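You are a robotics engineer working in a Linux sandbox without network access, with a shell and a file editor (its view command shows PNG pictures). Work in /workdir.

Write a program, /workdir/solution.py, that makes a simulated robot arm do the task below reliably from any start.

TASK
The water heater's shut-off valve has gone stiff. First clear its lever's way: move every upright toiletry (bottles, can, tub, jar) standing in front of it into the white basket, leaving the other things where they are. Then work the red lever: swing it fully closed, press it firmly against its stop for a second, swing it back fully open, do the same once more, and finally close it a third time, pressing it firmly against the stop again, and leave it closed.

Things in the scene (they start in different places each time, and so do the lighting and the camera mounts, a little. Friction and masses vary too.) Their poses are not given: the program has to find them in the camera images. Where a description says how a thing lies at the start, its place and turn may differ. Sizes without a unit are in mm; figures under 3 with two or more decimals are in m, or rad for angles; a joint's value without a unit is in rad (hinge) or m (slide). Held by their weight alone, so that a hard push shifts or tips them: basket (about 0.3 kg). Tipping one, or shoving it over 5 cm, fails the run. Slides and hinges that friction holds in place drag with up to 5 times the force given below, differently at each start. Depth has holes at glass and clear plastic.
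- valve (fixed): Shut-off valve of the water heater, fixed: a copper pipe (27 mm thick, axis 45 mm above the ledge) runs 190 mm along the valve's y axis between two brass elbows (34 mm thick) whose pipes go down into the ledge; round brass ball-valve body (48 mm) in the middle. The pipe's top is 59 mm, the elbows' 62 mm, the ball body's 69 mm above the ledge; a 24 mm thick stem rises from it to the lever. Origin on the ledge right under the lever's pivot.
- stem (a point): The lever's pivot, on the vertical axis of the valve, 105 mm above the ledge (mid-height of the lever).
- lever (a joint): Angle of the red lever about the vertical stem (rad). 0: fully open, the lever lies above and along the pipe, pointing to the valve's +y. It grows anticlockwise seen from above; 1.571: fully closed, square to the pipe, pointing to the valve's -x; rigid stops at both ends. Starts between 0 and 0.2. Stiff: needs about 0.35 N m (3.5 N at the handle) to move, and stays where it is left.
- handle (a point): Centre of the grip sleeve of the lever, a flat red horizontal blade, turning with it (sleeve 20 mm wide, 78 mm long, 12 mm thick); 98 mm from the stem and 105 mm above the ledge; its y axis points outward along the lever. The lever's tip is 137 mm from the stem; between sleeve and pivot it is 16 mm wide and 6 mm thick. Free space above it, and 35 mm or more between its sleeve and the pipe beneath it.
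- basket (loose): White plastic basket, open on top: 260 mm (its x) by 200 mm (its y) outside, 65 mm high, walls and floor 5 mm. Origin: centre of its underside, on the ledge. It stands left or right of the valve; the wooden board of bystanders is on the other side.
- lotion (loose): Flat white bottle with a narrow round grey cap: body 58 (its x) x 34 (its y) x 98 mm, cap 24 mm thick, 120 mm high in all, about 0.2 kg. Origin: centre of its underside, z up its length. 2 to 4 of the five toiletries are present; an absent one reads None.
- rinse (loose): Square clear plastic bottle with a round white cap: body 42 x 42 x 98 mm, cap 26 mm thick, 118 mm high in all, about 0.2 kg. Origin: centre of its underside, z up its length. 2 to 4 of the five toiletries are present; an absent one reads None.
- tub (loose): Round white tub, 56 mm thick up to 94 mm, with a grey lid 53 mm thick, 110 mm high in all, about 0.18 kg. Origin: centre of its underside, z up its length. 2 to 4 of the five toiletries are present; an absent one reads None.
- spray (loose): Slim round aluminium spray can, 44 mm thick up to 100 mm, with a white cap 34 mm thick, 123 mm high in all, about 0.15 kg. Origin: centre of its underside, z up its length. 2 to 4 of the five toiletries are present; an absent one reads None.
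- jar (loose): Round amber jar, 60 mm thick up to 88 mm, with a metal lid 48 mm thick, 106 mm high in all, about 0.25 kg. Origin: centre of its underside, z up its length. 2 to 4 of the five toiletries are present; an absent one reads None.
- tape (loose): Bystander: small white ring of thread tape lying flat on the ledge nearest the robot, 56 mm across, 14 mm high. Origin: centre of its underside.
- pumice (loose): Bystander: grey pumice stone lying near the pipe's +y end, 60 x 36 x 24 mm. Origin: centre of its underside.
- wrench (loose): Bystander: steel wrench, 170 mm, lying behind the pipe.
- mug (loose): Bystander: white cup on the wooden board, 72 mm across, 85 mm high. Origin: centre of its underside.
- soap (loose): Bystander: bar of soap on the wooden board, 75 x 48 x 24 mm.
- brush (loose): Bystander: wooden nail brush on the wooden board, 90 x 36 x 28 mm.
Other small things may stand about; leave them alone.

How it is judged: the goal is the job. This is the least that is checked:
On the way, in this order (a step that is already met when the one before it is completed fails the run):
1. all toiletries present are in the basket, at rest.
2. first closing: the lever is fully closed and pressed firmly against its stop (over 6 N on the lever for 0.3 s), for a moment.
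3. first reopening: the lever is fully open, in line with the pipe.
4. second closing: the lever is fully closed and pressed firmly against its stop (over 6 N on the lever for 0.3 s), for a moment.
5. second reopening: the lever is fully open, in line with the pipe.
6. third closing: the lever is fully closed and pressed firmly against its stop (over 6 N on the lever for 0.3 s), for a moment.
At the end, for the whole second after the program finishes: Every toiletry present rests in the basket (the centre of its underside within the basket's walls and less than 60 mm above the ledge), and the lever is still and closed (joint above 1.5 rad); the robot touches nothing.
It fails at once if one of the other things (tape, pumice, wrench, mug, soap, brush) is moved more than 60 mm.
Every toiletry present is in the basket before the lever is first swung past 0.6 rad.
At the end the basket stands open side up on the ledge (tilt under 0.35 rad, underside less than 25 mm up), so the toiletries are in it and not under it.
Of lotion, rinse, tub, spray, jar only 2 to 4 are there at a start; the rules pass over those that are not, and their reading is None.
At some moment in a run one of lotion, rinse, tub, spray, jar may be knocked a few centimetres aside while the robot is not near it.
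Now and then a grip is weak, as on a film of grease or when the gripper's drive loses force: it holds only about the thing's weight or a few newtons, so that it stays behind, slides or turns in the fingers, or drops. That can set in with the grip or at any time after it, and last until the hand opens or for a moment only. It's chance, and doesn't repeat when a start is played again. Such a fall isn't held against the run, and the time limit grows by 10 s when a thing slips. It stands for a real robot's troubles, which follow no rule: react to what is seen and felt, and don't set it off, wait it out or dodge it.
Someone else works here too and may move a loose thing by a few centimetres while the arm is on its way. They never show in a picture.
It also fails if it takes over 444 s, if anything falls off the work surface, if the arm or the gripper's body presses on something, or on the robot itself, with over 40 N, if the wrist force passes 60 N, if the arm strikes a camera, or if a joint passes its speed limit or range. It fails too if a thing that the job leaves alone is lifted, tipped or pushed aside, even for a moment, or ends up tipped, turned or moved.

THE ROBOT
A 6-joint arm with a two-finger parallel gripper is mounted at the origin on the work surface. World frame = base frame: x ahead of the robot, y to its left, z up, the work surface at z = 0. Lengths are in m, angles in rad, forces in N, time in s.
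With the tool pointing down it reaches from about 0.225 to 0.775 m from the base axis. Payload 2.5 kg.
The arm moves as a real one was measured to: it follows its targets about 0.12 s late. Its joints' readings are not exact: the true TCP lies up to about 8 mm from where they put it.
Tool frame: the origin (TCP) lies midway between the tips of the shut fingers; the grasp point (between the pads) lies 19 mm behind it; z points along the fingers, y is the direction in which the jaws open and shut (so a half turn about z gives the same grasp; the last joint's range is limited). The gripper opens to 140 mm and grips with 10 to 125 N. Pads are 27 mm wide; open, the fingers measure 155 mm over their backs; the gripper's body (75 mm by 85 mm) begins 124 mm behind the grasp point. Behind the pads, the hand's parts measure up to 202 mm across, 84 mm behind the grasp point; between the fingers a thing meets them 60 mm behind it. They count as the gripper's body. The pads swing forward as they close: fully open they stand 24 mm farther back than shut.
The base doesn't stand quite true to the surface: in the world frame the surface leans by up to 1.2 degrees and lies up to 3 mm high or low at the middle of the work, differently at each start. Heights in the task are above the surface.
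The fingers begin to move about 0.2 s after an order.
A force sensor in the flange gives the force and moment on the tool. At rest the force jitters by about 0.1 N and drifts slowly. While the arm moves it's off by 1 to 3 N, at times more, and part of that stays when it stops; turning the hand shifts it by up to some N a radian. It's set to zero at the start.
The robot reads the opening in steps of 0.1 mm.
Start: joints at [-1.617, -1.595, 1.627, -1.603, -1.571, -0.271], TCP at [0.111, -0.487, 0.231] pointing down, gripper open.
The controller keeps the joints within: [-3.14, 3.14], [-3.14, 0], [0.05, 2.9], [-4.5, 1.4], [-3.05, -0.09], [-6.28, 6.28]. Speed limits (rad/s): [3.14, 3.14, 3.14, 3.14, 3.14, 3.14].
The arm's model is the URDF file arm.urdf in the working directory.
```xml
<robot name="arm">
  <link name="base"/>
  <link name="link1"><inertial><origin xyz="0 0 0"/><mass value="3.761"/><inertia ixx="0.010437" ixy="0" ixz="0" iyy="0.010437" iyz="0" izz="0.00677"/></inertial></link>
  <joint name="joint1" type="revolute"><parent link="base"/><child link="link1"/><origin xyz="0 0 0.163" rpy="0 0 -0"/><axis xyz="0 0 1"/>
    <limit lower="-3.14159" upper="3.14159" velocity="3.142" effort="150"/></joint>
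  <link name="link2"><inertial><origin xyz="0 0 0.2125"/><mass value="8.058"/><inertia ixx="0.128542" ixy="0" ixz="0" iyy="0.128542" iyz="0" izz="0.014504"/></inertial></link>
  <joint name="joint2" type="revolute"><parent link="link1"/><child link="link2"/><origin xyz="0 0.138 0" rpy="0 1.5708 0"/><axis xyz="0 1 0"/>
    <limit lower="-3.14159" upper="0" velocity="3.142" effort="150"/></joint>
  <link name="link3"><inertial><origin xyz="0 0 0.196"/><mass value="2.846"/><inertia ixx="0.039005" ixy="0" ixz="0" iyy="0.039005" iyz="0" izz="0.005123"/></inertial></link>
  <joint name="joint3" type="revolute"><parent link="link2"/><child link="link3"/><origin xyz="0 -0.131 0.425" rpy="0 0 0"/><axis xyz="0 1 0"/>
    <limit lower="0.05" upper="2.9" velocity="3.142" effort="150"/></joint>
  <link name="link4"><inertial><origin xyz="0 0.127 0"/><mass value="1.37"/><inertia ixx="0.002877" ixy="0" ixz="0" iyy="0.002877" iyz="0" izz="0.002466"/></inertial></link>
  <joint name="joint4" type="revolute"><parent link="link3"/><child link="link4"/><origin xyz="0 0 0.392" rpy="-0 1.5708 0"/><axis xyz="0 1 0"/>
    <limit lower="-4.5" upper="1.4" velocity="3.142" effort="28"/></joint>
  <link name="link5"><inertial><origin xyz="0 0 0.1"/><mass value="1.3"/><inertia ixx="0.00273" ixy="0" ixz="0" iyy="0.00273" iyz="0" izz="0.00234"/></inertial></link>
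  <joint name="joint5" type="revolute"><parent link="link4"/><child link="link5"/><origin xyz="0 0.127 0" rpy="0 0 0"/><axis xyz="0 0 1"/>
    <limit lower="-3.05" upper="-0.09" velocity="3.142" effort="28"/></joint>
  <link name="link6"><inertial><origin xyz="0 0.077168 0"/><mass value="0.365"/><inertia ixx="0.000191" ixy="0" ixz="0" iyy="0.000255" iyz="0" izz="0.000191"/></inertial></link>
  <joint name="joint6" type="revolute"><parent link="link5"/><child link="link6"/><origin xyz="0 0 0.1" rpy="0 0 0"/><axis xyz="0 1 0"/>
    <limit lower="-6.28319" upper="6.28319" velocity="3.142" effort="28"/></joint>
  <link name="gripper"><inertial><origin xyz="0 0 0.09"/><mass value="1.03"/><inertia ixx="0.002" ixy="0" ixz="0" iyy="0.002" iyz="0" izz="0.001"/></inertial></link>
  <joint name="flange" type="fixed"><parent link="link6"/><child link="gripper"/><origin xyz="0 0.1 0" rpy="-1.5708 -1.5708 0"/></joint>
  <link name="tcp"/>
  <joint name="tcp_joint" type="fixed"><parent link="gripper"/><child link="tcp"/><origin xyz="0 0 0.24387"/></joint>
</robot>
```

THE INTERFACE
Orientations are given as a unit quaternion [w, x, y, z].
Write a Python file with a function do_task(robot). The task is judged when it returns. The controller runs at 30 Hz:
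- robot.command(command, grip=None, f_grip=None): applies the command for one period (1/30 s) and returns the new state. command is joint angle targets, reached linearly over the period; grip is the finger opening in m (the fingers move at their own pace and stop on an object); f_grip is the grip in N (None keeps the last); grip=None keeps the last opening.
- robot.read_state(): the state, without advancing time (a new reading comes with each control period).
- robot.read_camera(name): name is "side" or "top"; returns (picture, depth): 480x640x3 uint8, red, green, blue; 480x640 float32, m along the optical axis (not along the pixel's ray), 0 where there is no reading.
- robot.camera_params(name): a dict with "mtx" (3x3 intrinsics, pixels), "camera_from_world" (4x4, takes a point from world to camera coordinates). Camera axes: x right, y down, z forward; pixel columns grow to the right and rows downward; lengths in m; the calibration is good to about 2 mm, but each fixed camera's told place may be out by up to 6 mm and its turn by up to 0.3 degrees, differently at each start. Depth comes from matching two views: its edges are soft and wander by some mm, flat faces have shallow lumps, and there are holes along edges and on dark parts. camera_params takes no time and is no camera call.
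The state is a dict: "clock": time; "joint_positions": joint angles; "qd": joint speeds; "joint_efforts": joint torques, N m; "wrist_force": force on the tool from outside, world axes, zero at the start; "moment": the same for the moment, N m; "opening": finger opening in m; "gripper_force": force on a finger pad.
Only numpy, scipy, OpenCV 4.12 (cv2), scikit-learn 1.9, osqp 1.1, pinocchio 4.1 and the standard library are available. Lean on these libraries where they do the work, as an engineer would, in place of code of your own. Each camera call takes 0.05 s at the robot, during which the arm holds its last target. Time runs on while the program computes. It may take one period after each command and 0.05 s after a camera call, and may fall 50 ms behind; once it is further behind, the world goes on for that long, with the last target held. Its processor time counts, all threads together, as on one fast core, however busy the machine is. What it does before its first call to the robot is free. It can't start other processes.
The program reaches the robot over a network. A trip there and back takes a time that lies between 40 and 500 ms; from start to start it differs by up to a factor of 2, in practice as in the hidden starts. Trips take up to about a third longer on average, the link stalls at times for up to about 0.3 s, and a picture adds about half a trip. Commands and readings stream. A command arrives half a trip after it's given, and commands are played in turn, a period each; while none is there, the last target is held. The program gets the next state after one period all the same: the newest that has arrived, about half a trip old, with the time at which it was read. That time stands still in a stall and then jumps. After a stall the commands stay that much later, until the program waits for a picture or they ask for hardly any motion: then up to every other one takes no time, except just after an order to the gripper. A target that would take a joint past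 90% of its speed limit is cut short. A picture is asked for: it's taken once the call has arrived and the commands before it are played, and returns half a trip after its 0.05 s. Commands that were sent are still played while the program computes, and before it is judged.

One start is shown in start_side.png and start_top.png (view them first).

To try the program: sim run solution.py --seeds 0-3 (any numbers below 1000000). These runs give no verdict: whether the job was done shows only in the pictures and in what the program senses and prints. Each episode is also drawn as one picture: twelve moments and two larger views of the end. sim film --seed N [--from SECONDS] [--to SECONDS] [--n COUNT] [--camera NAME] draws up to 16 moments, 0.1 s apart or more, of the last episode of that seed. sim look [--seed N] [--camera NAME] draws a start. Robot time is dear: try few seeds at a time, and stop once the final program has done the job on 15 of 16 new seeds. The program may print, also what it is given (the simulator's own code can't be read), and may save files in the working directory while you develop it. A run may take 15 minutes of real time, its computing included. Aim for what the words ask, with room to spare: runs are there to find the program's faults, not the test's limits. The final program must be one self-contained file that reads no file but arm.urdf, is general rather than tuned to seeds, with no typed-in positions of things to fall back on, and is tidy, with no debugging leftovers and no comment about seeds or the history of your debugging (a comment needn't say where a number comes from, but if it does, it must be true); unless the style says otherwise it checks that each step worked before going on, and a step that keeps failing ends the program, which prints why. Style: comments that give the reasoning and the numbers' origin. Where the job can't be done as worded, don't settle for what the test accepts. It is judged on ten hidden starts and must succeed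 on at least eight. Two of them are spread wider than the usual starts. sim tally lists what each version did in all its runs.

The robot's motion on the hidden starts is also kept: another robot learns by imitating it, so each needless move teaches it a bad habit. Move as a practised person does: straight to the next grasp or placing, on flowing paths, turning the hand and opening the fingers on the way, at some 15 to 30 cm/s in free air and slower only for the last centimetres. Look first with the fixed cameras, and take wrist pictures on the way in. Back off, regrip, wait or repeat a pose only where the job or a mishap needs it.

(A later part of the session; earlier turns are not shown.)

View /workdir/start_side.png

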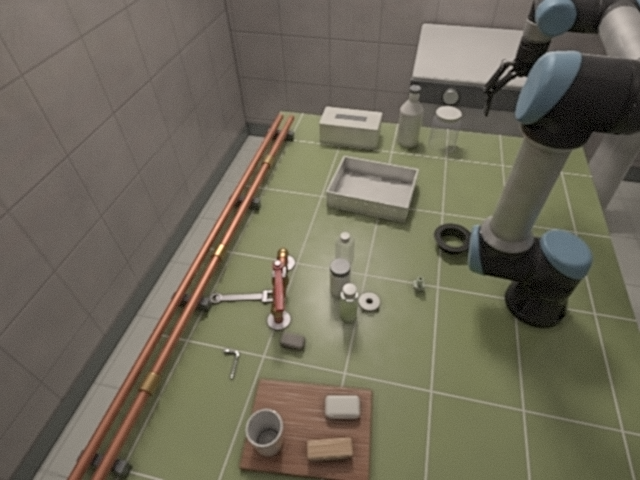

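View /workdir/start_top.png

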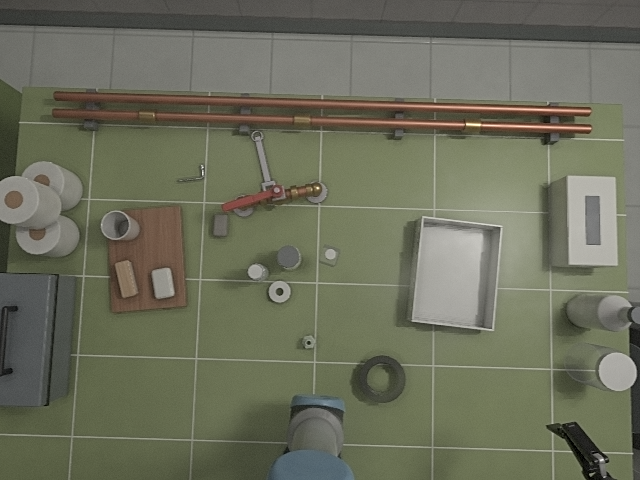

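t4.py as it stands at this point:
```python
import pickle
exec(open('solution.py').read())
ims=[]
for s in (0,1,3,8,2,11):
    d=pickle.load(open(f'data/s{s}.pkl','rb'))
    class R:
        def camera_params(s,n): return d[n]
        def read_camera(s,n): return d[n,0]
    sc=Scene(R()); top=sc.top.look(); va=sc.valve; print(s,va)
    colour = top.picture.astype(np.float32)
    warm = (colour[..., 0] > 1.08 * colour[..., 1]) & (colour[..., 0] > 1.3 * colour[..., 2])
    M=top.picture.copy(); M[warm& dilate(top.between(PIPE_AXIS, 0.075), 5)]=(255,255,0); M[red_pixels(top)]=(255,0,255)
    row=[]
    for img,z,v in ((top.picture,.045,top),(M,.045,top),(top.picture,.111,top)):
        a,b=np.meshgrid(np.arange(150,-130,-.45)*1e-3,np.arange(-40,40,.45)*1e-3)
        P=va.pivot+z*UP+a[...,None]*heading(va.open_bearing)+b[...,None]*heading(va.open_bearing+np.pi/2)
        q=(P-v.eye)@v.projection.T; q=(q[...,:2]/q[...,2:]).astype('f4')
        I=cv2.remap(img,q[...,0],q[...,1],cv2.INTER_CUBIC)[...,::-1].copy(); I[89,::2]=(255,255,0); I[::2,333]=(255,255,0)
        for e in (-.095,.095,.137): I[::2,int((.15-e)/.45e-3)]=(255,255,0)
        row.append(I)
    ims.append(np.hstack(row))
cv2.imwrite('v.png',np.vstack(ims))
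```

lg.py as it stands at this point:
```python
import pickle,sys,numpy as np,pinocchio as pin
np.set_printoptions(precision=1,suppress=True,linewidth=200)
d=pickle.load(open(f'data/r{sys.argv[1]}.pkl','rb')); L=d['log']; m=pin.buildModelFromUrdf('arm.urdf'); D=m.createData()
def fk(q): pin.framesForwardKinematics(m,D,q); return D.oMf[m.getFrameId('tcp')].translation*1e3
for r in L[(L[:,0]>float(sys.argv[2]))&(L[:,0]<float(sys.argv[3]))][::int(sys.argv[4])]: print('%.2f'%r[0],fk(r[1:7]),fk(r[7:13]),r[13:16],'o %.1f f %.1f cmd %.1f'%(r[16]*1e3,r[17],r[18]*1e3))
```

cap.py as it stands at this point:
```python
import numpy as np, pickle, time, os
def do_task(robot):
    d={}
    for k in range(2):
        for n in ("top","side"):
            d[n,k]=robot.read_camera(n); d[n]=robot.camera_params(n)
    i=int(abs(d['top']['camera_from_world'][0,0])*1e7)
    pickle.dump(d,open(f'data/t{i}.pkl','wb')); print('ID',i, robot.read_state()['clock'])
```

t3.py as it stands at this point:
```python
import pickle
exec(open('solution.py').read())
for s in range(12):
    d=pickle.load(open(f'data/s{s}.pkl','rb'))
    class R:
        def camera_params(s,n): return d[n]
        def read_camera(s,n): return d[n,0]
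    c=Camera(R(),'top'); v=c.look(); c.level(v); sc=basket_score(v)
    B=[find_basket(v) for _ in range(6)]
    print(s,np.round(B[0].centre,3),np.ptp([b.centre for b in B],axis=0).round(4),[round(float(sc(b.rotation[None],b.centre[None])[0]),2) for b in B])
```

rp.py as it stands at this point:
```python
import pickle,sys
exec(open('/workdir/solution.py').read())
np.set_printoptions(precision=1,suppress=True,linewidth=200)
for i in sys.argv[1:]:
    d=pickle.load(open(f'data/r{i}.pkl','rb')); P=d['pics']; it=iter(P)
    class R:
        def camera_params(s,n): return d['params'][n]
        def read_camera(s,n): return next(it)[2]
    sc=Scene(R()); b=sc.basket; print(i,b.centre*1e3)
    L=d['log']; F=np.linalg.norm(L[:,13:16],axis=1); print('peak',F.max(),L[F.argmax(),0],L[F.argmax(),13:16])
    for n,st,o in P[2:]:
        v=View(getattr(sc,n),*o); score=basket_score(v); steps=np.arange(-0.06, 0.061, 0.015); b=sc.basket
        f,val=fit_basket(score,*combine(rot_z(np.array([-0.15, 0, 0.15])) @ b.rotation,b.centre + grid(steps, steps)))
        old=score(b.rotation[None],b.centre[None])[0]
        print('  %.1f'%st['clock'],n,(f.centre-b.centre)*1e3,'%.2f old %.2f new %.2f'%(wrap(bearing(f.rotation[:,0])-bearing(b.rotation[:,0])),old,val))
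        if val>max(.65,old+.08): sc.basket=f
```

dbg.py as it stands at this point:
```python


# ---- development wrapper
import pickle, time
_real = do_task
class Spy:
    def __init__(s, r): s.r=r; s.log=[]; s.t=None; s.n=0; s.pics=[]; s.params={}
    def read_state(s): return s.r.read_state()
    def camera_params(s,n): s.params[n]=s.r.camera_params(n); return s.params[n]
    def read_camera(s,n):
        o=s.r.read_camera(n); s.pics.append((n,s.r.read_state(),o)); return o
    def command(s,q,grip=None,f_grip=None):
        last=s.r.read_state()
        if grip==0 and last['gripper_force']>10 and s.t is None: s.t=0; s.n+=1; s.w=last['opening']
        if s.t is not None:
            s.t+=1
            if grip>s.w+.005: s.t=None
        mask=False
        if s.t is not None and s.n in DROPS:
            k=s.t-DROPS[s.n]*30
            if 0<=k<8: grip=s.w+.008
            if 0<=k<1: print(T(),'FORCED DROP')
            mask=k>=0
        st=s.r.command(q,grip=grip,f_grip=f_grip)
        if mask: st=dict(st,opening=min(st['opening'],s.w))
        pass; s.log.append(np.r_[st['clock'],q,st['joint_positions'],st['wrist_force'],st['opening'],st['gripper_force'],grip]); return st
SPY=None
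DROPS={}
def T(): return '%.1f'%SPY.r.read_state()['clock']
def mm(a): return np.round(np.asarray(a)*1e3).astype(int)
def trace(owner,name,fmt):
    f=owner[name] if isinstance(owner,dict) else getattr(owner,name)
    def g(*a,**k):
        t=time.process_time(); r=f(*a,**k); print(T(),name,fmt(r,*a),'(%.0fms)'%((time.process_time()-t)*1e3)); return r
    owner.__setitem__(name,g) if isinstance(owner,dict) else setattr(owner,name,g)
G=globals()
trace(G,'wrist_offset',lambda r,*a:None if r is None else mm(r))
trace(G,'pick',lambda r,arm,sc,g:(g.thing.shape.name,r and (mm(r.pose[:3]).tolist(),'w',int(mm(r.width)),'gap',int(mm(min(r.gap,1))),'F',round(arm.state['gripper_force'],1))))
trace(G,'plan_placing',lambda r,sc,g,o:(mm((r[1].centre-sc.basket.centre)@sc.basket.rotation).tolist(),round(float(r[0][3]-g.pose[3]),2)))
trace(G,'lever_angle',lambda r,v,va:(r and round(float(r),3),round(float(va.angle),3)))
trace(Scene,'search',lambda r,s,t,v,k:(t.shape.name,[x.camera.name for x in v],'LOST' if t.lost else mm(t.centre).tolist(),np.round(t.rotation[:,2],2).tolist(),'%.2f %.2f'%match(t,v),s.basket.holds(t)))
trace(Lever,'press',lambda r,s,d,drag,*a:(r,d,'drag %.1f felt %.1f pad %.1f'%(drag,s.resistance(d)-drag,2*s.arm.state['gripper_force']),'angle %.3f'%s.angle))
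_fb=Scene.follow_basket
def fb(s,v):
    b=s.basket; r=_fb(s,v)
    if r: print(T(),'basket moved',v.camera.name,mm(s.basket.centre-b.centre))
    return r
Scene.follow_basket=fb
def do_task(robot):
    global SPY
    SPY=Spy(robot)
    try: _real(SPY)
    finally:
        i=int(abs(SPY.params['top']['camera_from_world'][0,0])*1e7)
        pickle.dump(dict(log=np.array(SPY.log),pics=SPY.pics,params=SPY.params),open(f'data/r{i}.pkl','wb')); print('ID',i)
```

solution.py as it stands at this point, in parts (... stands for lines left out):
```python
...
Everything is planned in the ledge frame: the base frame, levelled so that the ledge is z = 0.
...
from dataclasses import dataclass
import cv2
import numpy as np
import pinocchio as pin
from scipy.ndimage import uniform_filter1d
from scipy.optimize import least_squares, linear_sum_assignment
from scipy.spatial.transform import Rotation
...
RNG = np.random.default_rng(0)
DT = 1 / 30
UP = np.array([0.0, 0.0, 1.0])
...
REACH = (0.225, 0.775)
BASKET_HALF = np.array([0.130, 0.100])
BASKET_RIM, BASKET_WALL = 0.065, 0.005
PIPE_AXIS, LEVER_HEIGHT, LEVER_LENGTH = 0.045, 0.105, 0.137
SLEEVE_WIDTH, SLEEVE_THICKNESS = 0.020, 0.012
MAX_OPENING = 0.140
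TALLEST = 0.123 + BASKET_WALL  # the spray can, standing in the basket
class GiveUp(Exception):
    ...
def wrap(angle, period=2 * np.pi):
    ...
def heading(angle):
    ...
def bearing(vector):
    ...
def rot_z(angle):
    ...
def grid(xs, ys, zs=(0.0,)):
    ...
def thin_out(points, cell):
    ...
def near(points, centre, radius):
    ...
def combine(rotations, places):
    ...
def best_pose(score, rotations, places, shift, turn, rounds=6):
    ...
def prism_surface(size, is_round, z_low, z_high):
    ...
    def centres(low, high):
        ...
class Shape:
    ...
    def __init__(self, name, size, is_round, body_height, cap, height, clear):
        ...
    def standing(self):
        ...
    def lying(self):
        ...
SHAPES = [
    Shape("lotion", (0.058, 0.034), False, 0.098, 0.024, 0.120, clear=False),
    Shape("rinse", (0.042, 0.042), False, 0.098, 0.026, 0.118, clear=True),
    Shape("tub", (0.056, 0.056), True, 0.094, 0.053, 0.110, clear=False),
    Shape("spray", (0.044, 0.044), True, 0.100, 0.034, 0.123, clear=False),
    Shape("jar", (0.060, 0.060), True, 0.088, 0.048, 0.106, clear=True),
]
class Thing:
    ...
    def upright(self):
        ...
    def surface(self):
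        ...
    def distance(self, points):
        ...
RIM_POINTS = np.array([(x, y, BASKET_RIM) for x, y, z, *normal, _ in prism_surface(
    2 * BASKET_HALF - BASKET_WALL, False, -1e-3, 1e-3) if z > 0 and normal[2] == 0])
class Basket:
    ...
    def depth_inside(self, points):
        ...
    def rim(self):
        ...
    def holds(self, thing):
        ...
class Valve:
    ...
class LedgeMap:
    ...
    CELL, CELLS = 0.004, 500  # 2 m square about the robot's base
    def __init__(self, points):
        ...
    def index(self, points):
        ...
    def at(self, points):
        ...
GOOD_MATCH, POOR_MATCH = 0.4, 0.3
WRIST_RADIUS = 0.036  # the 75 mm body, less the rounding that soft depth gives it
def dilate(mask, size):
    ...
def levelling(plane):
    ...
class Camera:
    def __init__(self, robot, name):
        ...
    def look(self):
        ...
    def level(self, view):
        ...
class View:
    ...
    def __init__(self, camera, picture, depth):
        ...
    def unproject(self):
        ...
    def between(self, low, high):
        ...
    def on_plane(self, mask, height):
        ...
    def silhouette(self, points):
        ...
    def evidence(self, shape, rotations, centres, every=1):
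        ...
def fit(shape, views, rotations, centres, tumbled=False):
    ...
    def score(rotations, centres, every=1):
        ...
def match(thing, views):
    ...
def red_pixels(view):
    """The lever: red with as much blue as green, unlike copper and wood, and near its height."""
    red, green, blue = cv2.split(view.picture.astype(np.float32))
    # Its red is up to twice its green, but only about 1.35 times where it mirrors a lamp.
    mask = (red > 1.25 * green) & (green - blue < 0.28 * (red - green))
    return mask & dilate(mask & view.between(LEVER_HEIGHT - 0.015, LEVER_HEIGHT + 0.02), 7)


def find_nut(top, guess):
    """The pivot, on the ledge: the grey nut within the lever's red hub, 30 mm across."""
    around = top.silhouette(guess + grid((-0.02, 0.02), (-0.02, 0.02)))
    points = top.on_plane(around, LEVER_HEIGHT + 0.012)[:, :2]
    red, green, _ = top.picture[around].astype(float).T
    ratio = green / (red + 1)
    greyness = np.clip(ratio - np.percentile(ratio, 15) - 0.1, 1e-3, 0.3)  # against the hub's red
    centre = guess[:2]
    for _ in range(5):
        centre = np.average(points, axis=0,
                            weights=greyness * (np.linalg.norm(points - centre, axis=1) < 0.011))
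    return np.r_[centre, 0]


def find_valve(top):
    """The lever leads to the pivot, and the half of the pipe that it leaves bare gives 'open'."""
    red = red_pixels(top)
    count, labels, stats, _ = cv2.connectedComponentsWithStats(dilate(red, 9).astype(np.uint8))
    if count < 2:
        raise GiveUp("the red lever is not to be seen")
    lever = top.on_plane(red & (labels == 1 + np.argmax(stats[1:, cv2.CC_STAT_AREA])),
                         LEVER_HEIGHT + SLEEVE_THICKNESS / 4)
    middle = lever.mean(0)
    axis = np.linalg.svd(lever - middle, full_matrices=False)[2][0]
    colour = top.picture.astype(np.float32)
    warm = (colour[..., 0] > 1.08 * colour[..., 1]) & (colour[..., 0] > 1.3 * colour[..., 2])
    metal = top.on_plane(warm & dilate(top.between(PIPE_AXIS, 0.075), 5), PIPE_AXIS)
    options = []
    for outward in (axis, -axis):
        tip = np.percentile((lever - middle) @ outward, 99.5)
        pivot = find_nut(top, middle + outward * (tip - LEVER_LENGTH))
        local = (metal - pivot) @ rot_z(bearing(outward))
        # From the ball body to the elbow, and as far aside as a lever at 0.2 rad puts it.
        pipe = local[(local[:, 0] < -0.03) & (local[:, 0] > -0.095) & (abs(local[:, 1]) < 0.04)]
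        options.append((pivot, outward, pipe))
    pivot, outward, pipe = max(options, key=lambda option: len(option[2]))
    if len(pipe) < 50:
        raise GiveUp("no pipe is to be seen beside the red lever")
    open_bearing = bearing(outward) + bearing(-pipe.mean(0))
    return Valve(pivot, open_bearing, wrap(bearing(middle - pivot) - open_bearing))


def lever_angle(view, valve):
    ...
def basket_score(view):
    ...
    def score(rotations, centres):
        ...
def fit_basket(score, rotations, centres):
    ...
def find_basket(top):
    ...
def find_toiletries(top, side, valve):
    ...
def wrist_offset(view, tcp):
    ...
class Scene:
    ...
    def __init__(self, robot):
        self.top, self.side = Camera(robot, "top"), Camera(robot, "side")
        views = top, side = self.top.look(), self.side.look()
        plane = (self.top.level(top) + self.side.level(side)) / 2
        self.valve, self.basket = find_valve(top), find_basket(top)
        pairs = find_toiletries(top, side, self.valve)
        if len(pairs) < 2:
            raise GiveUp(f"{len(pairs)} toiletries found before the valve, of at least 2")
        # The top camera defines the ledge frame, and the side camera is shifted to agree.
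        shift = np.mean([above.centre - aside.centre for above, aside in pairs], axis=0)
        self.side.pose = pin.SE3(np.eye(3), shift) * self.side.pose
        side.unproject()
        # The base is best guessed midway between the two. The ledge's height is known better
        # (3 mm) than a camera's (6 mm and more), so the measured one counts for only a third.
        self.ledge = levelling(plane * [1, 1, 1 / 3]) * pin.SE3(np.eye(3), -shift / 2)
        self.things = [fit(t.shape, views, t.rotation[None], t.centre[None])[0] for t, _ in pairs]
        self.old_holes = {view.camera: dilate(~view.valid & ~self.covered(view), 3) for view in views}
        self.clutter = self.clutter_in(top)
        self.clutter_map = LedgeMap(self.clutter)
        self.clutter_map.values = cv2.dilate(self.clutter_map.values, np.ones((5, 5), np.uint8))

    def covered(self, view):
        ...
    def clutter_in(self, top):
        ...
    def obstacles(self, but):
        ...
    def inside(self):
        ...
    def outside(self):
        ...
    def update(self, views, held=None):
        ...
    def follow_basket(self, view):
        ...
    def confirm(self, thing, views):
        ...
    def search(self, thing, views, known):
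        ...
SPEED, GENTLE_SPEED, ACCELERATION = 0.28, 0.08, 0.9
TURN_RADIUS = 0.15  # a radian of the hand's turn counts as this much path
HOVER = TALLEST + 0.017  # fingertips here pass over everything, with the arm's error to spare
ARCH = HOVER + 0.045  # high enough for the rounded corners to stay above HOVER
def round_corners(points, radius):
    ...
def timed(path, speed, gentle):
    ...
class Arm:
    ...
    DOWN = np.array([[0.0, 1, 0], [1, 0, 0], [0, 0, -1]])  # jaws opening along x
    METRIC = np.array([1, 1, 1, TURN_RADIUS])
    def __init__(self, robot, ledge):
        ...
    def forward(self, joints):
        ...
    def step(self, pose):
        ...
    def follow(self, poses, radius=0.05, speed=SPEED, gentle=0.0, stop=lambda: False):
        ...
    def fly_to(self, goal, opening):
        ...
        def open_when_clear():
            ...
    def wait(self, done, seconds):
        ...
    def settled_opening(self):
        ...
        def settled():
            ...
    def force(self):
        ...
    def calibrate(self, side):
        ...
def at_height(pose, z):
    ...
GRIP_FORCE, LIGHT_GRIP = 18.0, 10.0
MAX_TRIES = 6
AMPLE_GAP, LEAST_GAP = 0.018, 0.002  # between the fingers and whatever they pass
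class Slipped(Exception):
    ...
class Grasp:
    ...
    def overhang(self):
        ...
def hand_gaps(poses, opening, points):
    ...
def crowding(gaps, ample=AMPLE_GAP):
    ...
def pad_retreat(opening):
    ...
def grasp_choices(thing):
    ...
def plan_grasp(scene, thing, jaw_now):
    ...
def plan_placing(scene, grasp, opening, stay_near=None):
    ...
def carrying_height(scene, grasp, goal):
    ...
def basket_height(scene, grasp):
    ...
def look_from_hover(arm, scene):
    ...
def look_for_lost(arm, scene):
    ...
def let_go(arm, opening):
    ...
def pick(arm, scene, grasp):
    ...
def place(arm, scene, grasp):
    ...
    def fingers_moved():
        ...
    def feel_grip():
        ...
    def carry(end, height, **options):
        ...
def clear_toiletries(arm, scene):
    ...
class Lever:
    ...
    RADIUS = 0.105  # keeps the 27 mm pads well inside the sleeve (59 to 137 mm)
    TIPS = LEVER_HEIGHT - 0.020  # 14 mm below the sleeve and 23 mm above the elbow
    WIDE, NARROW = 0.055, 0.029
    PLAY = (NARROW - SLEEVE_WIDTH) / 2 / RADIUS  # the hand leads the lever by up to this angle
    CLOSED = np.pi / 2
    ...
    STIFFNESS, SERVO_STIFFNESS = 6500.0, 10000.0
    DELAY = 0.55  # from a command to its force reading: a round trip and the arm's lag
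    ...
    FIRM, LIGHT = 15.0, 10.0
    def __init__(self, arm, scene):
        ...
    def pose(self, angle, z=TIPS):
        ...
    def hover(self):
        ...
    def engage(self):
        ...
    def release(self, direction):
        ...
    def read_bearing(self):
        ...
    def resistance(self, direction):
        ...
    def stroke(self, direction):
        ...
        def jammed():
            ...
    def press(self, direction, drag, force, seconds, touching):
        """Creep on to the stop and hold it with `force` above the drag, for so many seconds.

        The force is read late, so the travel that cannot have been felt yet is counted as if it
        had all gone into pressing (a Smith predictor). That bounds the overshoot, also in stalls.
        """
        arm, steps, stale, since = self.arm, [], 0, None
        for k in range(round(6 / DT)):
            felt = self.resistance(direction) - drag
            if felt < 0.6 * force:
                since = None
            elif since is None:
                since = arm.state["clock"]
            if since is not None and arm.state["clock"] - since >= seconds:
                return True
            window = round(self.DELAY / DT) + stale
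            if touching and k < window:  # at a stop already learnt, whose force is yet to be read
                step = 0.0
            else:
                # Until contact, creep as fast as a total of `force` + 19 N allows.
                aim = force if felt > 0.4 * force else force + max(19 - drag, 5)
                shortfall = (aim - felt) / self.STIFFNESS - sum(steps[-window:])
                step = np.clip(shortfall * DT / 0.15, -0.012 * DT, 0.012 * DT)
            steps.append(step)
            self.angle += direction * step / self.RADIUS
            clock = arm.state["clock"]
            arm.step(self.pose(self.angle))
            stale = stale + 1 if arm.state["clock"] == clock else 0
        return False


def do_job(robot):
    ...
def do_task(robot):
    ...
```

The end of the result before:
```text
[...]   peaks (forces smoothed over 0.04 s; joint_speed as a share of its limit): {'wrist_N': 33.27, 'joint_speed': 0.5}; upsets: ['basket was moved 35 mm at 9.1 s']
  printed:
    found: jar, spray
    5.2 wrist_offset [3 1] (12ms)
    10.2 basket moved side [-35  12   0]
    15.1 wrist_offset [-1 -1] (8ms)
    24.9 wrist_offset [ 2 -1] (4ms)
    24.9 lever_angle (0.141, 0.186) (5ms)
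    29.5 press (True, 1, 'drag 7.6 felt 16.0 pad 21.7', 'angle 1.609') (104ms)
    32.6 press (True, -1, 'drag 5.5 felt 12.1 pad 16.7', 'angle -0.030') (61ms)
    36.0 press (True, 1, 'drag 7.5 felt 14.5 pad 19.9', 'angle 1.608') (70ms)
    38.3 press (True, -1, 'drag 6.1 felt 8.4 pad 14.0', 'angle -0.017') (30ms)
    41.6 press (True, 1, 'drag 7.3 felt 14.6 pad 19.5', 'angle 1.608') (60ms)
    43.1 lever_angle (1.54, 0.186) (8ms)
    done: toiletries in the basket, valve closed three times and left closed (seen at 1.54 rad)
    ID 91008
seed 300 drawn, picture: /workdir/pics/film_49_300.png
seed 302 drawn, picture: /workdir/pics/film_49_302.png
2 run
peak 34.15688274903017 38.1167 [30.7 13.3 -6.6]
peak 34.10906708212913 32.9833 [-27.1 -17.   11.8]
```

```bash
cd /workdir; cat > t4.py <<'E'
import pickle,sys
exec(open('solution.py').read())
A={}; exec(open('prev.py').read(),A)
ims=[]
for s in sys.argv[1:]:
    d=pickle.load(open(f'data/r{s}.pkl','rb'))
    class R:
        def camera_params(s,n): return d['params'][n]
        def read_camera(s,n): return d['pics'][n=='side'][2]
    sc=Scene(R()); top=sc.top.look(); va=sc.valve; print(s,va,'\n   prev',A['find_valve'](top))
    colour = top.picture.astype(np.float32)
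    warm = (colour[..., 0] > 1.08 * colour[..., 1]) & (colour[..., 0] > 1.3 * colour[..., 2])
    M=top.picture.copy(); M[warm& dilate(top.between(PIPE_AXIS, 0.075), 5)]=(255,255,0); M[red_pixels(top)]=(255,0,255)
    row=[]
    for img,z,v in ((top.picture,.045,top),(M,.045,top),(top.picture,.117,top)):
        a,b=np.meshgrid(np.arange(150,-130,-.45)*1e-3,np.arange(-60,60,.45)*1e-3)
        P=va.pivot+z*UP+a[...,None]*heading(va.open_bearing)+b[...,None]*heading(va.open_bearing+np.pi/2)
        q=(P-v.eye)@v.projection.T; q=(q[...,:2]/q[...,2:]).astype('f4')
        I=cv2.remap(img,q[...,0],q[...,1],cv2.INTER_CUBIC)[...,::-1].copy(); I[133,::2]=(255,255,0); I[::2,333]=(255,255,0)
        row.append(I)
    ims.append(np.hstack(row))
cv2.imwrite('v.png',np.vstack(ims))
E
python t4.py 269828 91008; python lg.py 91008 8.5 13 4
```

View /workdir/v.png

```text
269828 Valve(pivot=array([ 0.65990874, -0.07430754,  0.        ]), open_bearing=np.float64(0.9550893980124822), angle=np.float64(0.37301498141003986)) 
   prev Valve(pivot=array([ 0.65366915, -0.07426248,  0.        ]), open_bearing=np.float64(1.0443869649856754), angle=np.float64(0.1939301994081557))
91008 Valve(pivot=array([0.65579077, 0.10099014, 0.        ]), open_bearing=np.float64(2.086139814075077), angle=np.float64(0.18578791927086558)) 
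   prev Valve(pivot=array([0.65656038, 0.10097188, 0.        ]), open_bearing=np.float64(2.075774812866477), angle=np.float64(0.19852883618222839))
8.54 [529.5 248.8 214.7] [518.8  96.4 213.5] [ 0.1 -1.  -0.8] o 43.0 f 18.2 cmd 0.0
8.64 [532.2 286.  214.8] [520.8 124.2 214. ] [-0.2 -1.5  0.5] o 43.0 f 18.2 cmd 0.0
8.80 [534.9 323.2 215. ] [523.9 168.4 214.2] [-0.4 -0.2 -1.1] o 43.0 f 18.2 cmd 0.0
8.94 [537.6 360.5 215. ] [526.8 207.9 214.4] [ 0.3  0.8 -1.4] o 43.0 f 18.2 cmd 0.0
9.07 [540.2 393.9 200.9] [529.4 242.8 214.6] [ 0.2 -0.8 -1.5] o 43.0 f 18.2 cmd 0.0
9.19 [541.5 404.6 168.6] [531.9 277.7 214.8] [-0.1  0.1 -0.8] o 43.0 f 18.2 cmd 0.0
9.32 [541.8 404.8 146.6] [534.6 315.  215. ] [-0.2 -1.2 -1.9] o 43.0 f 18.2 cmd 0.0
9.47 [541.9 404.8 139.7] [537.8 356.8 214.4] [-0.3  0.1  0.3] o 43.0 f 18.2 cmd 0.0
10.29 [541.4 405.  139.3] [541.8 404.8 139.2] [-0.1 -0.2 -0.6] o 43.0 f 18.2 cmd 41.0
10.43 [533.5 407.9 139.2] [541.8 404.8 139.2] [-0.1 -0.1 -0.8] o 43.0 f 18.2 cmd 41.0
10.57 [511.9 415.7 134.8] [541.8 404.8 139.1] [-0.2 -0.2 -0.9] o 43.0 f 18.2 cmd 41.0
10.70 [507.1 417.8 105.9] [541.8 404.8 139.2] [-0.4 -0.1 -0.5] o 43.0 f 18.2 cmd 41.0
10.82 [507.3 417.8  87.6] [541.3 404.9 139.1] [ 0.2 -0.2 -1.2] o 43.0 f 18.2 cmd 41.0
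10.95 [507.5 417.9  76.5] [534.8 407.2 139. ] [ 2.1 -1.1 -1.2] o 43.0 f 18.2 cmd 41.0
11.10 [507.6 417.9  68.8] [515.5 414.9 133.1] [-1.5  0.7  1.6] o 43.0 f 18.2 cmd 41.0
11.22 [507.6 417.9  67.9] [508.3 417.6 112.1] [-0.1  0.4 -1.6] o 43.0 f 18.2 cmd 65.0
12.01 [507.6 417.9  69.3] [507.6 417.9  67.8] [-0.   0.   0.6] o 65.1 f 0.0 cmd 65.0
12.14 [507.4 417.8  81.4] [507.6 417.9  67.9] [ 0.2 -0.   0.6] o 65.1 f 0.0 cmd 65.0
12.28 [507.  417.7 109. ] [507.6 417.9  67.9] [ 0.2 -0.4  0.4] o 65.1 f 0.0 cmd 65.0
12.38 [506.5 417.5 145.6] [507.6 417.9  67.9] [ 0.  -0.4  0.7] o 65.1 f 0.0 cmd 65.0
12.54 [509.7 404.5 179.4] [507.4 417.8  70.8] [-0.1  0.5 -1.5] o 65.1 f 0.0 cmd 91.9
12.68 [519.  371.3 190.8] [507.1 417.7  84.8] [-0.5  1.  -1.9] o 65.1 f 0.0 cmd 91.9
12.79 [529.2 335.7 190.9] [507.  417.7 107.4] [-0.3 -0.9 -0.9] o 65.1 f 0.0 cmd 91.9
12.94 [539.4 300.  190.9] [507.1 416.4 146.8] [-1.4  1.4  0.4] o 65.1 f 0.0 cmd 91.9
```

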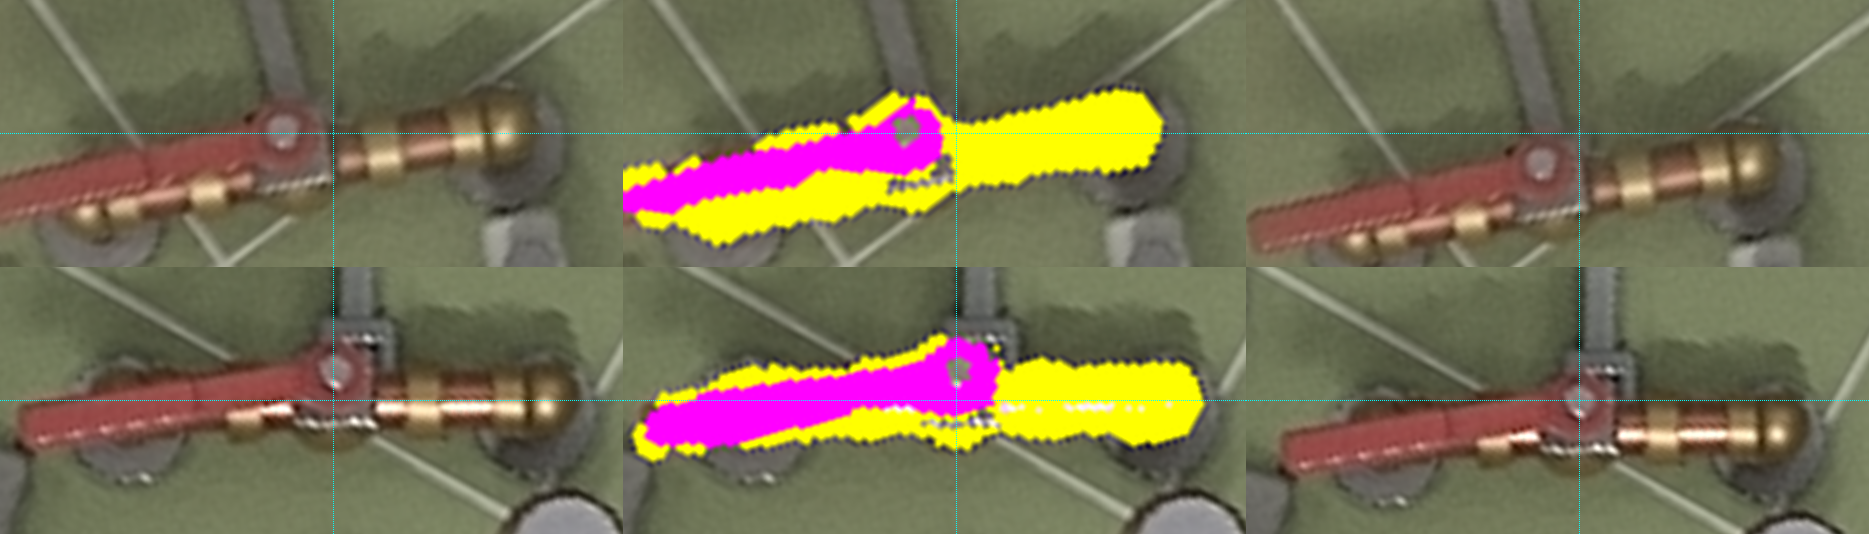

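```bash
cd /workdir; python - <<'E'
s=open('solution.py').read()
def rep(a,b):
    global s
    assert s.count(a)==1,a
    s=s.replace(a,b)
i=s.index('def find_nut'); j=s.index('def find_valve')
s=s[:i]+'''def find_nut(top, guess):
    """The pivot, on the ledge: the place near the guess that has grey within a ring of red.

    The nut measures about 14 mm across in the pictures, and the hub around it 30 mm.
    """
    red, green, _ = cv2.split(top.picture.astype(np.float32))
    redness = np.maximum((red - green) / (red + green + 1), 0)
    steps = np.arange(-0.008, 0.0081, 0.0005)
    places = guess * [1, 1, 0] + grid(steps, steps)
    circle = np.array([heading(angle) for angle in np.arange(16) * np.pi / 8])

    def mean_redness(radii):
        ring = np.vstack([radius * circle for radius in radii]) + (LEVER_HEIGHT + 0.010) * UP
        image = ((places[:, None] + ring - top.eye) @ top.projection.T).astype(np.float32)
        pixels = image[..., :2] / image[..., 2:]
        return cv2.remap(redness, pixels, None, cv2.INTER_LINEAR).mean(1)

    return places[np.argmax(mean_redness([0.011]) - mean_redness([0.002, 0.004]))]


'''+s[j:]
rep('''    open_bearing = bearing(outward) + bearing(-pipe.mean(0))
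    return Valve(pivot, open_bearing, wrap(bearing(middle - pivot) - open_bearing))
''','''    angle = wrap(bearing(middle - pivot) - bearing(outward) - bearing(-pipe.mean(0)))
    if not -0.1 < angle < 0.3:
        raise GiveUp(f"the lever seems {angle:.2f} rad from the pipe, so the valve is misjudged")
    angle = np.clip(angle, 0, 0.2)  # its range at the start; the pipe's bearing is the less sure
    return Valve(pivot, bearing(middle - pivot) - angle, angle)
''')
rep('''            steps.append(step)
''','''                # A stall leaves commands queued for longer than DELAY. The joint readings show it:
                # wait whenever 3.5 mm (23 N of pressing) are under way with no contact felt yet.
                lead = wrap(self.valve.open_bearing + self.angle - self.read_bearing()) * self.RADIUS
                if felt <= 0.4 * force and direction * lead > drag / self.SERVO_STIFFNESS + 0.0035:
                    step = 0.0
            steps.append(step)
''')
rep("for k in range(round(6 / DT)):","for k in range(round(8 / DT)):")
rep("That bounds the overshoot, also in stalls.","That bounds the overshoot.")
open('solution.py','w').write(s)
E
cat > cap.py <<'E'
import numpy as np, pickle
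def do_task(robot):
    d={}
    for n in ("top","side"):
        d[n,0]=robot.read_camera(n); d[n]=robot.camera_params(n)
    i=int(abs(d['top']['camera_from_world'][0,0])*1e7)
    pickle.dump(d,open(f'data/t{i}.pkl','wb')); print('ID',i)
E
sim run cap.py --seeds 200-224 > o.txt; python - <<'E'
import re,os
t=open('o.txt').read()
for s,i in re.findall(r'seed (\d+):.*?ID (\d+)',t,re.S): os.rename(f'data/t{i}.pkl',f'data/s{s}.pkl')
import pickle
for s,i in ((300,269828),(302,91008)):
    d=pickle.load(open(f'data/r{i}.pkl','rb')); pickle.dump({'top':d['params']['top'],'side':d['params']['side'],('top',0):d['pics'][0][2],('side',0):d['pics'][1][2]},open(f'data/s{s}.pkl','wb'))
E
cat > t10.py <<'E'
import pickle
exec(open('solution.py').read())
A={}; exec(open('prev.py').read(),A)
fn=find_nut; G=[]
def find_nut(t,g): p=fn(t,g); G.append((g,p)); return p
ims=[]
for s in [*range(12),*range(200,225),300,302]:
    d=pickle.load(open(f'data/s{s}.pkl','rb'))
    class R:
        def camera_params(s,n): return d[n]
        def read_camera(s,n): return d[n,0]
    G.clear(); sc=Scene(R()); v=sc.top.look(); side=sc.side.look(); va=sc.valve; p=A['find_valve'](v)
    g=[g for g,q in G if np.allclose(q,va.pivot)][0]; la=lever_angle(side,va)
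    print(s,'guess',np.round((g-va.pivot)@rot_z(va.open_bearing)*1e3,1)[:2],'prev',np.round((p.pivot-va.pivot)[:2]*1e3,1),'%.3f'%(p.open_bearing-va.open_bearing),'angle %.3f'%va.angle,la and round(la-va.angle,2),[(t.shape.name,round(float(match(t,[v,side])[0]),2)) for t in sc.things])
    a,b=np.meshgrid(np.arange(150,-130,-.6)*1e-3,np.arange(-40,40,.6)*1e-3)
    P=va.pivot+.045*UP+a[...,None]*heading(va.open_bearing)+b[...,None]*heading(va.open_bearing+np.pi/2)
    q=(P-v.eye)@v.projection.T; q=(q[...,:2]/q[...,2:]).astype('f4')
    I=cv2.remap(v.picture,q[...,0],q[...,1],cv2.INTER_CUBIC)[...,::-1].copy(); I[67,::2]=(255,255,0)
    n=v.projection@(va.pivot+.115*UP-v.eye); k=np.unravel_index(np.linalg.norm(q-n[:2]/n[2],axis=2).argmin(),q.shape[:2]); cv2.circle(I,(int(k[1]),int(k[0])),2,(0,255,0),-1); cv2.putText(I,str(s),(3,15),0,.5,(0,255,255)); ims.append(I)
ims.append(ims[0]*0)
cv2.imwrite('v.png',np.vstack([np.hstack(ims[i:i+4]) for i in range(0,40,4)]))
E
python t10.py
```

View /workdir/v.png

```text
0 guess [-4.7  1.5] prev [ 0.7 -0.3] -0.011 angle 0.048 -0.01 [('rinse', 0.89), ('jar', 0.81), ('spray', 0.73), ('tub', 0.72)]
1 guess [-4.9  1.2] prev [ 1.3 -0.4] -0.019 angle 0.000 0.0 [('jar', 0.84), ('rinse', 0.88), ('lotion', 0.73)]
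2 guess [-4.   1.7] prev [0.3 0.6] -0.003 angle 0.073 0.01 [('tub', 0.77), ('rinse', 0.86), ('spray', 0.69)]
3 guess [-5.   2.3] prev [0.6 1. ] -0.016 angle 0.061 -0.03 [('lotion', 0.67), ('jar', 0.84)]
4 guess [-3.7  1.1] prev [ 1.5 -0.9] -0.026 angle 0.099 0.0 [('lotion', 0.61), ('spray', 0.65), ('tub', 0.71)]
5 guess [-5.   0.2] prev [-0.   0.2] -0.001 angle 0.099 0.0 [('rinse', 0.91), ('lotion', 0.67)]
6 guess [-5.9  1.3] prev [ 2.  -0.4] -0.029 angle 0.096 -0.04 [('rinse', 0.94), ('lotion', 0.62), ('jar', 0.85), ('spray', 0.75)]
7 guess [-4.5  2.1] prev [ 0.6 -0.2] -0.011 angle 0.062 -0.03 [('spray', 0.64), ('rinse', 0.84), ('jar', 0.86)]
8 guess [-5.3  0.9] prev [ 0.6 -0.3] -0.011 angle 0.091 0.0 [('tub', 0.7), ('jar', 0.8)]
9 guess [-4.5 -0.1] prev [0.8 0.4] -0.013 angle 0.097 -0.0 [('lotion', 0.71), ('rinse', 0.9), ('jar', 0.78), ('spray', 0.72)]
10 guess [-6.9  0.9] prev [-0.2 -0.7] 0.000 angle 0.029 -0.0 [('tub', 0.71), ('jar', 0.86), ('spray', 0.62)]
11 guess [-4.5 -0.5] prev [ 0.5 -0.1] -0.008 angle 0.162 0.01 [('tub', 0.74), ('lotion', 0.6)]
200 guess [-5.2  0.7] prev [ 0.3 -0.6] -0.007 angle 0.117 0.02 [('spray', 0.72), ('lotion', 0.65)]
201 guess [-5.2 -0.2] prev [ 0.8 -0.9] -0.009 angle 0.109 -0.05 [('lotion', 0.62), ('jar', 0.84), ('tub', 0.62), ('rinse', 0.89)]
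202 guess [-4.7  2.5] prev [ 0.8 -0.7] -0.014 angle 0.062 -0.02 [('jar', 0.8), ('lotion', 0.63), ('spray', 0.67), ('rinse', 0.89)]
203 guess [-4.7  0.5] prev [ 0.6 -1.8] -0.016 angle 0.024 0.04 [('jar', 0.8), ('tub', 0.77), ('lotion', 0.64), ('spray', 0.62)]
204 guess [-4.5  1.5] prev [ 1.6 -0.3] -0.034 angle 0.200 0.01 [('lotion', 0.66), ('spray', 0.67), ('tub', 0.73)]
205 guess [-6.8  1.6] prev [ 0.6 -1.4] -0.016 angle 0.015 0.02 [('jar', 0.82), ('tub', 0.74), ('lotion', 0.64), ('rinse', 0.91)]
206 guess [-4.7  0.8] prev [ 1.2 -0.2] -0.016 angle 0.090 -0.04 [('lotion', 0.65), ('jar', 0.85), ('tub', 0.72), ('rinse', 0.9)]
207 guess [-4.9  1.4] prev [ 3.2 -0.9] -0.048 angle 0.188 -0.02 [('jar', 0.85), ('tub', 0.73), ('spray', 0.73)]
208 guess [-4.5  0.7] prev [ 0.8 -0.6] -0.013 angle 0.000 0.01 [('rinse', 0.88), ('lotion', 0.64)]
209 guess [-6.1  2.4] prev [ 2.5 -1.2] -0.043 angle 0.040 -0.0 [('spray', 0.66), ('lotion', 0.69), ('jar', 0.86), ('tub', 0.67)]
210 guess [-4.3  2.6] prev [ 2.3 -0.7] -0.038 angle 0.096 0.02 [('jar', 0.84), ('lotion', 0.68), ('rinse', 0.89), ('tub', 0.75)]
211 guess [-3.   1.1] prev [ 0.  -0.6] 0.000 angle 0.165 -0.03 [('tub', 0.66), ('jar', 0.78), ('lotion', 0.68)]
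212 guess [-4.7  1.6] prev [ 2.  -2.6] -0.043 angle 0.056 -0.03 [('lotion', 0.74), ('spray', 0.58), ('tub', 0.8), ('rinse', 0.88)]
213 guess [-7.   1.6] prev [ 1.7 -0.9] -0.029 angle 0.098 0.03 [('lotion', 0.64), ('tub', 0.65), ('jar', 0.82)]
214 guess [-4.  -0.6] prev [ 1.6 -1.2] -0.029 angle 0.199 0.02 [('lotion', 0.6), ('tub', 0.76), ('jar', 0.82)]
215 guess [-4.3  1. ] prev [0.2 0. ] -0.004 angle 0.110 0.03 [('jar', 0.81), ('tub', 0.66)]
216 guess [-5.1  2.2] prev [0.7 0.7] -0.014 angle 0.148 -0.03 [('rinse', 0.91), ('spray', 0.63)]
217 guess [-4.   0.3] prev [ 0.6 -1. ] -0.009 angle 0.025 0.02 [('tub', 0.69), ('jar', 0.81), ('lotion', 0.65), ('rinse', 0.91)]
218 guess [-4.5  1.4] prev [ 0.4 -0.2] -0.003 angle 0.080 0.02 [('lotion', 0.69), ('rinse', 0.92)]
219 guess [-5.8  1.6] prev [ 3.2 -1.3] -0.044 angle 0.110 -0.03 [('lotion', 0.68), ('rinse', 0.89), ('tub', 0.74)]
220 guess [-4.9  0.9] prev [ 1.1 -0.6] -0.015 angle 0.089 -0.04 [('tub', 0.7), ('rinse', 0.92), ('lotion', 0.7)]
221 guess [-3.5  0.5] prev [ 1. -1.] -0.017 angle 0.160 -0.02 [('jar', 0.83), ('spray', 0.63)]
222 guess [-5.4  1.1] prev [ 2.2 -0.5] -0.033 angle 0.140 -0.02 [('rinse', 0.91), ('tub', 0.7), ('spray', 0.69)]
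223 guess [-4.5  1.6] prev [ 0.1 -0.1] -0.001 angle 0.101 -0.0 [('tub', 0.76), ('spray', 0.74), ('jar', 0.82), ('lotion', 0.66)]
224 guess [-4.6  1.3] prev [ 2.  -0.5] -0.035 angle 0.107 -0.02 [('jar', 0.82), ('spray', 0.62), ('lotion', 0.72), ('tub', 0.75)]
300 guess [-9.8  1.9] prev [ -5.2 -21.5] -0.077 angle 0.086 -0.01 [('lotion', 0.72), ('tub', 0.76), ('spray', 0.62)]
302 guess [-4.5  0.3] prev [ 1.6 -0.4] -0.018 angle 0.171 -0.05 [('jar', 0.79), ('spray', 0.64)]
```

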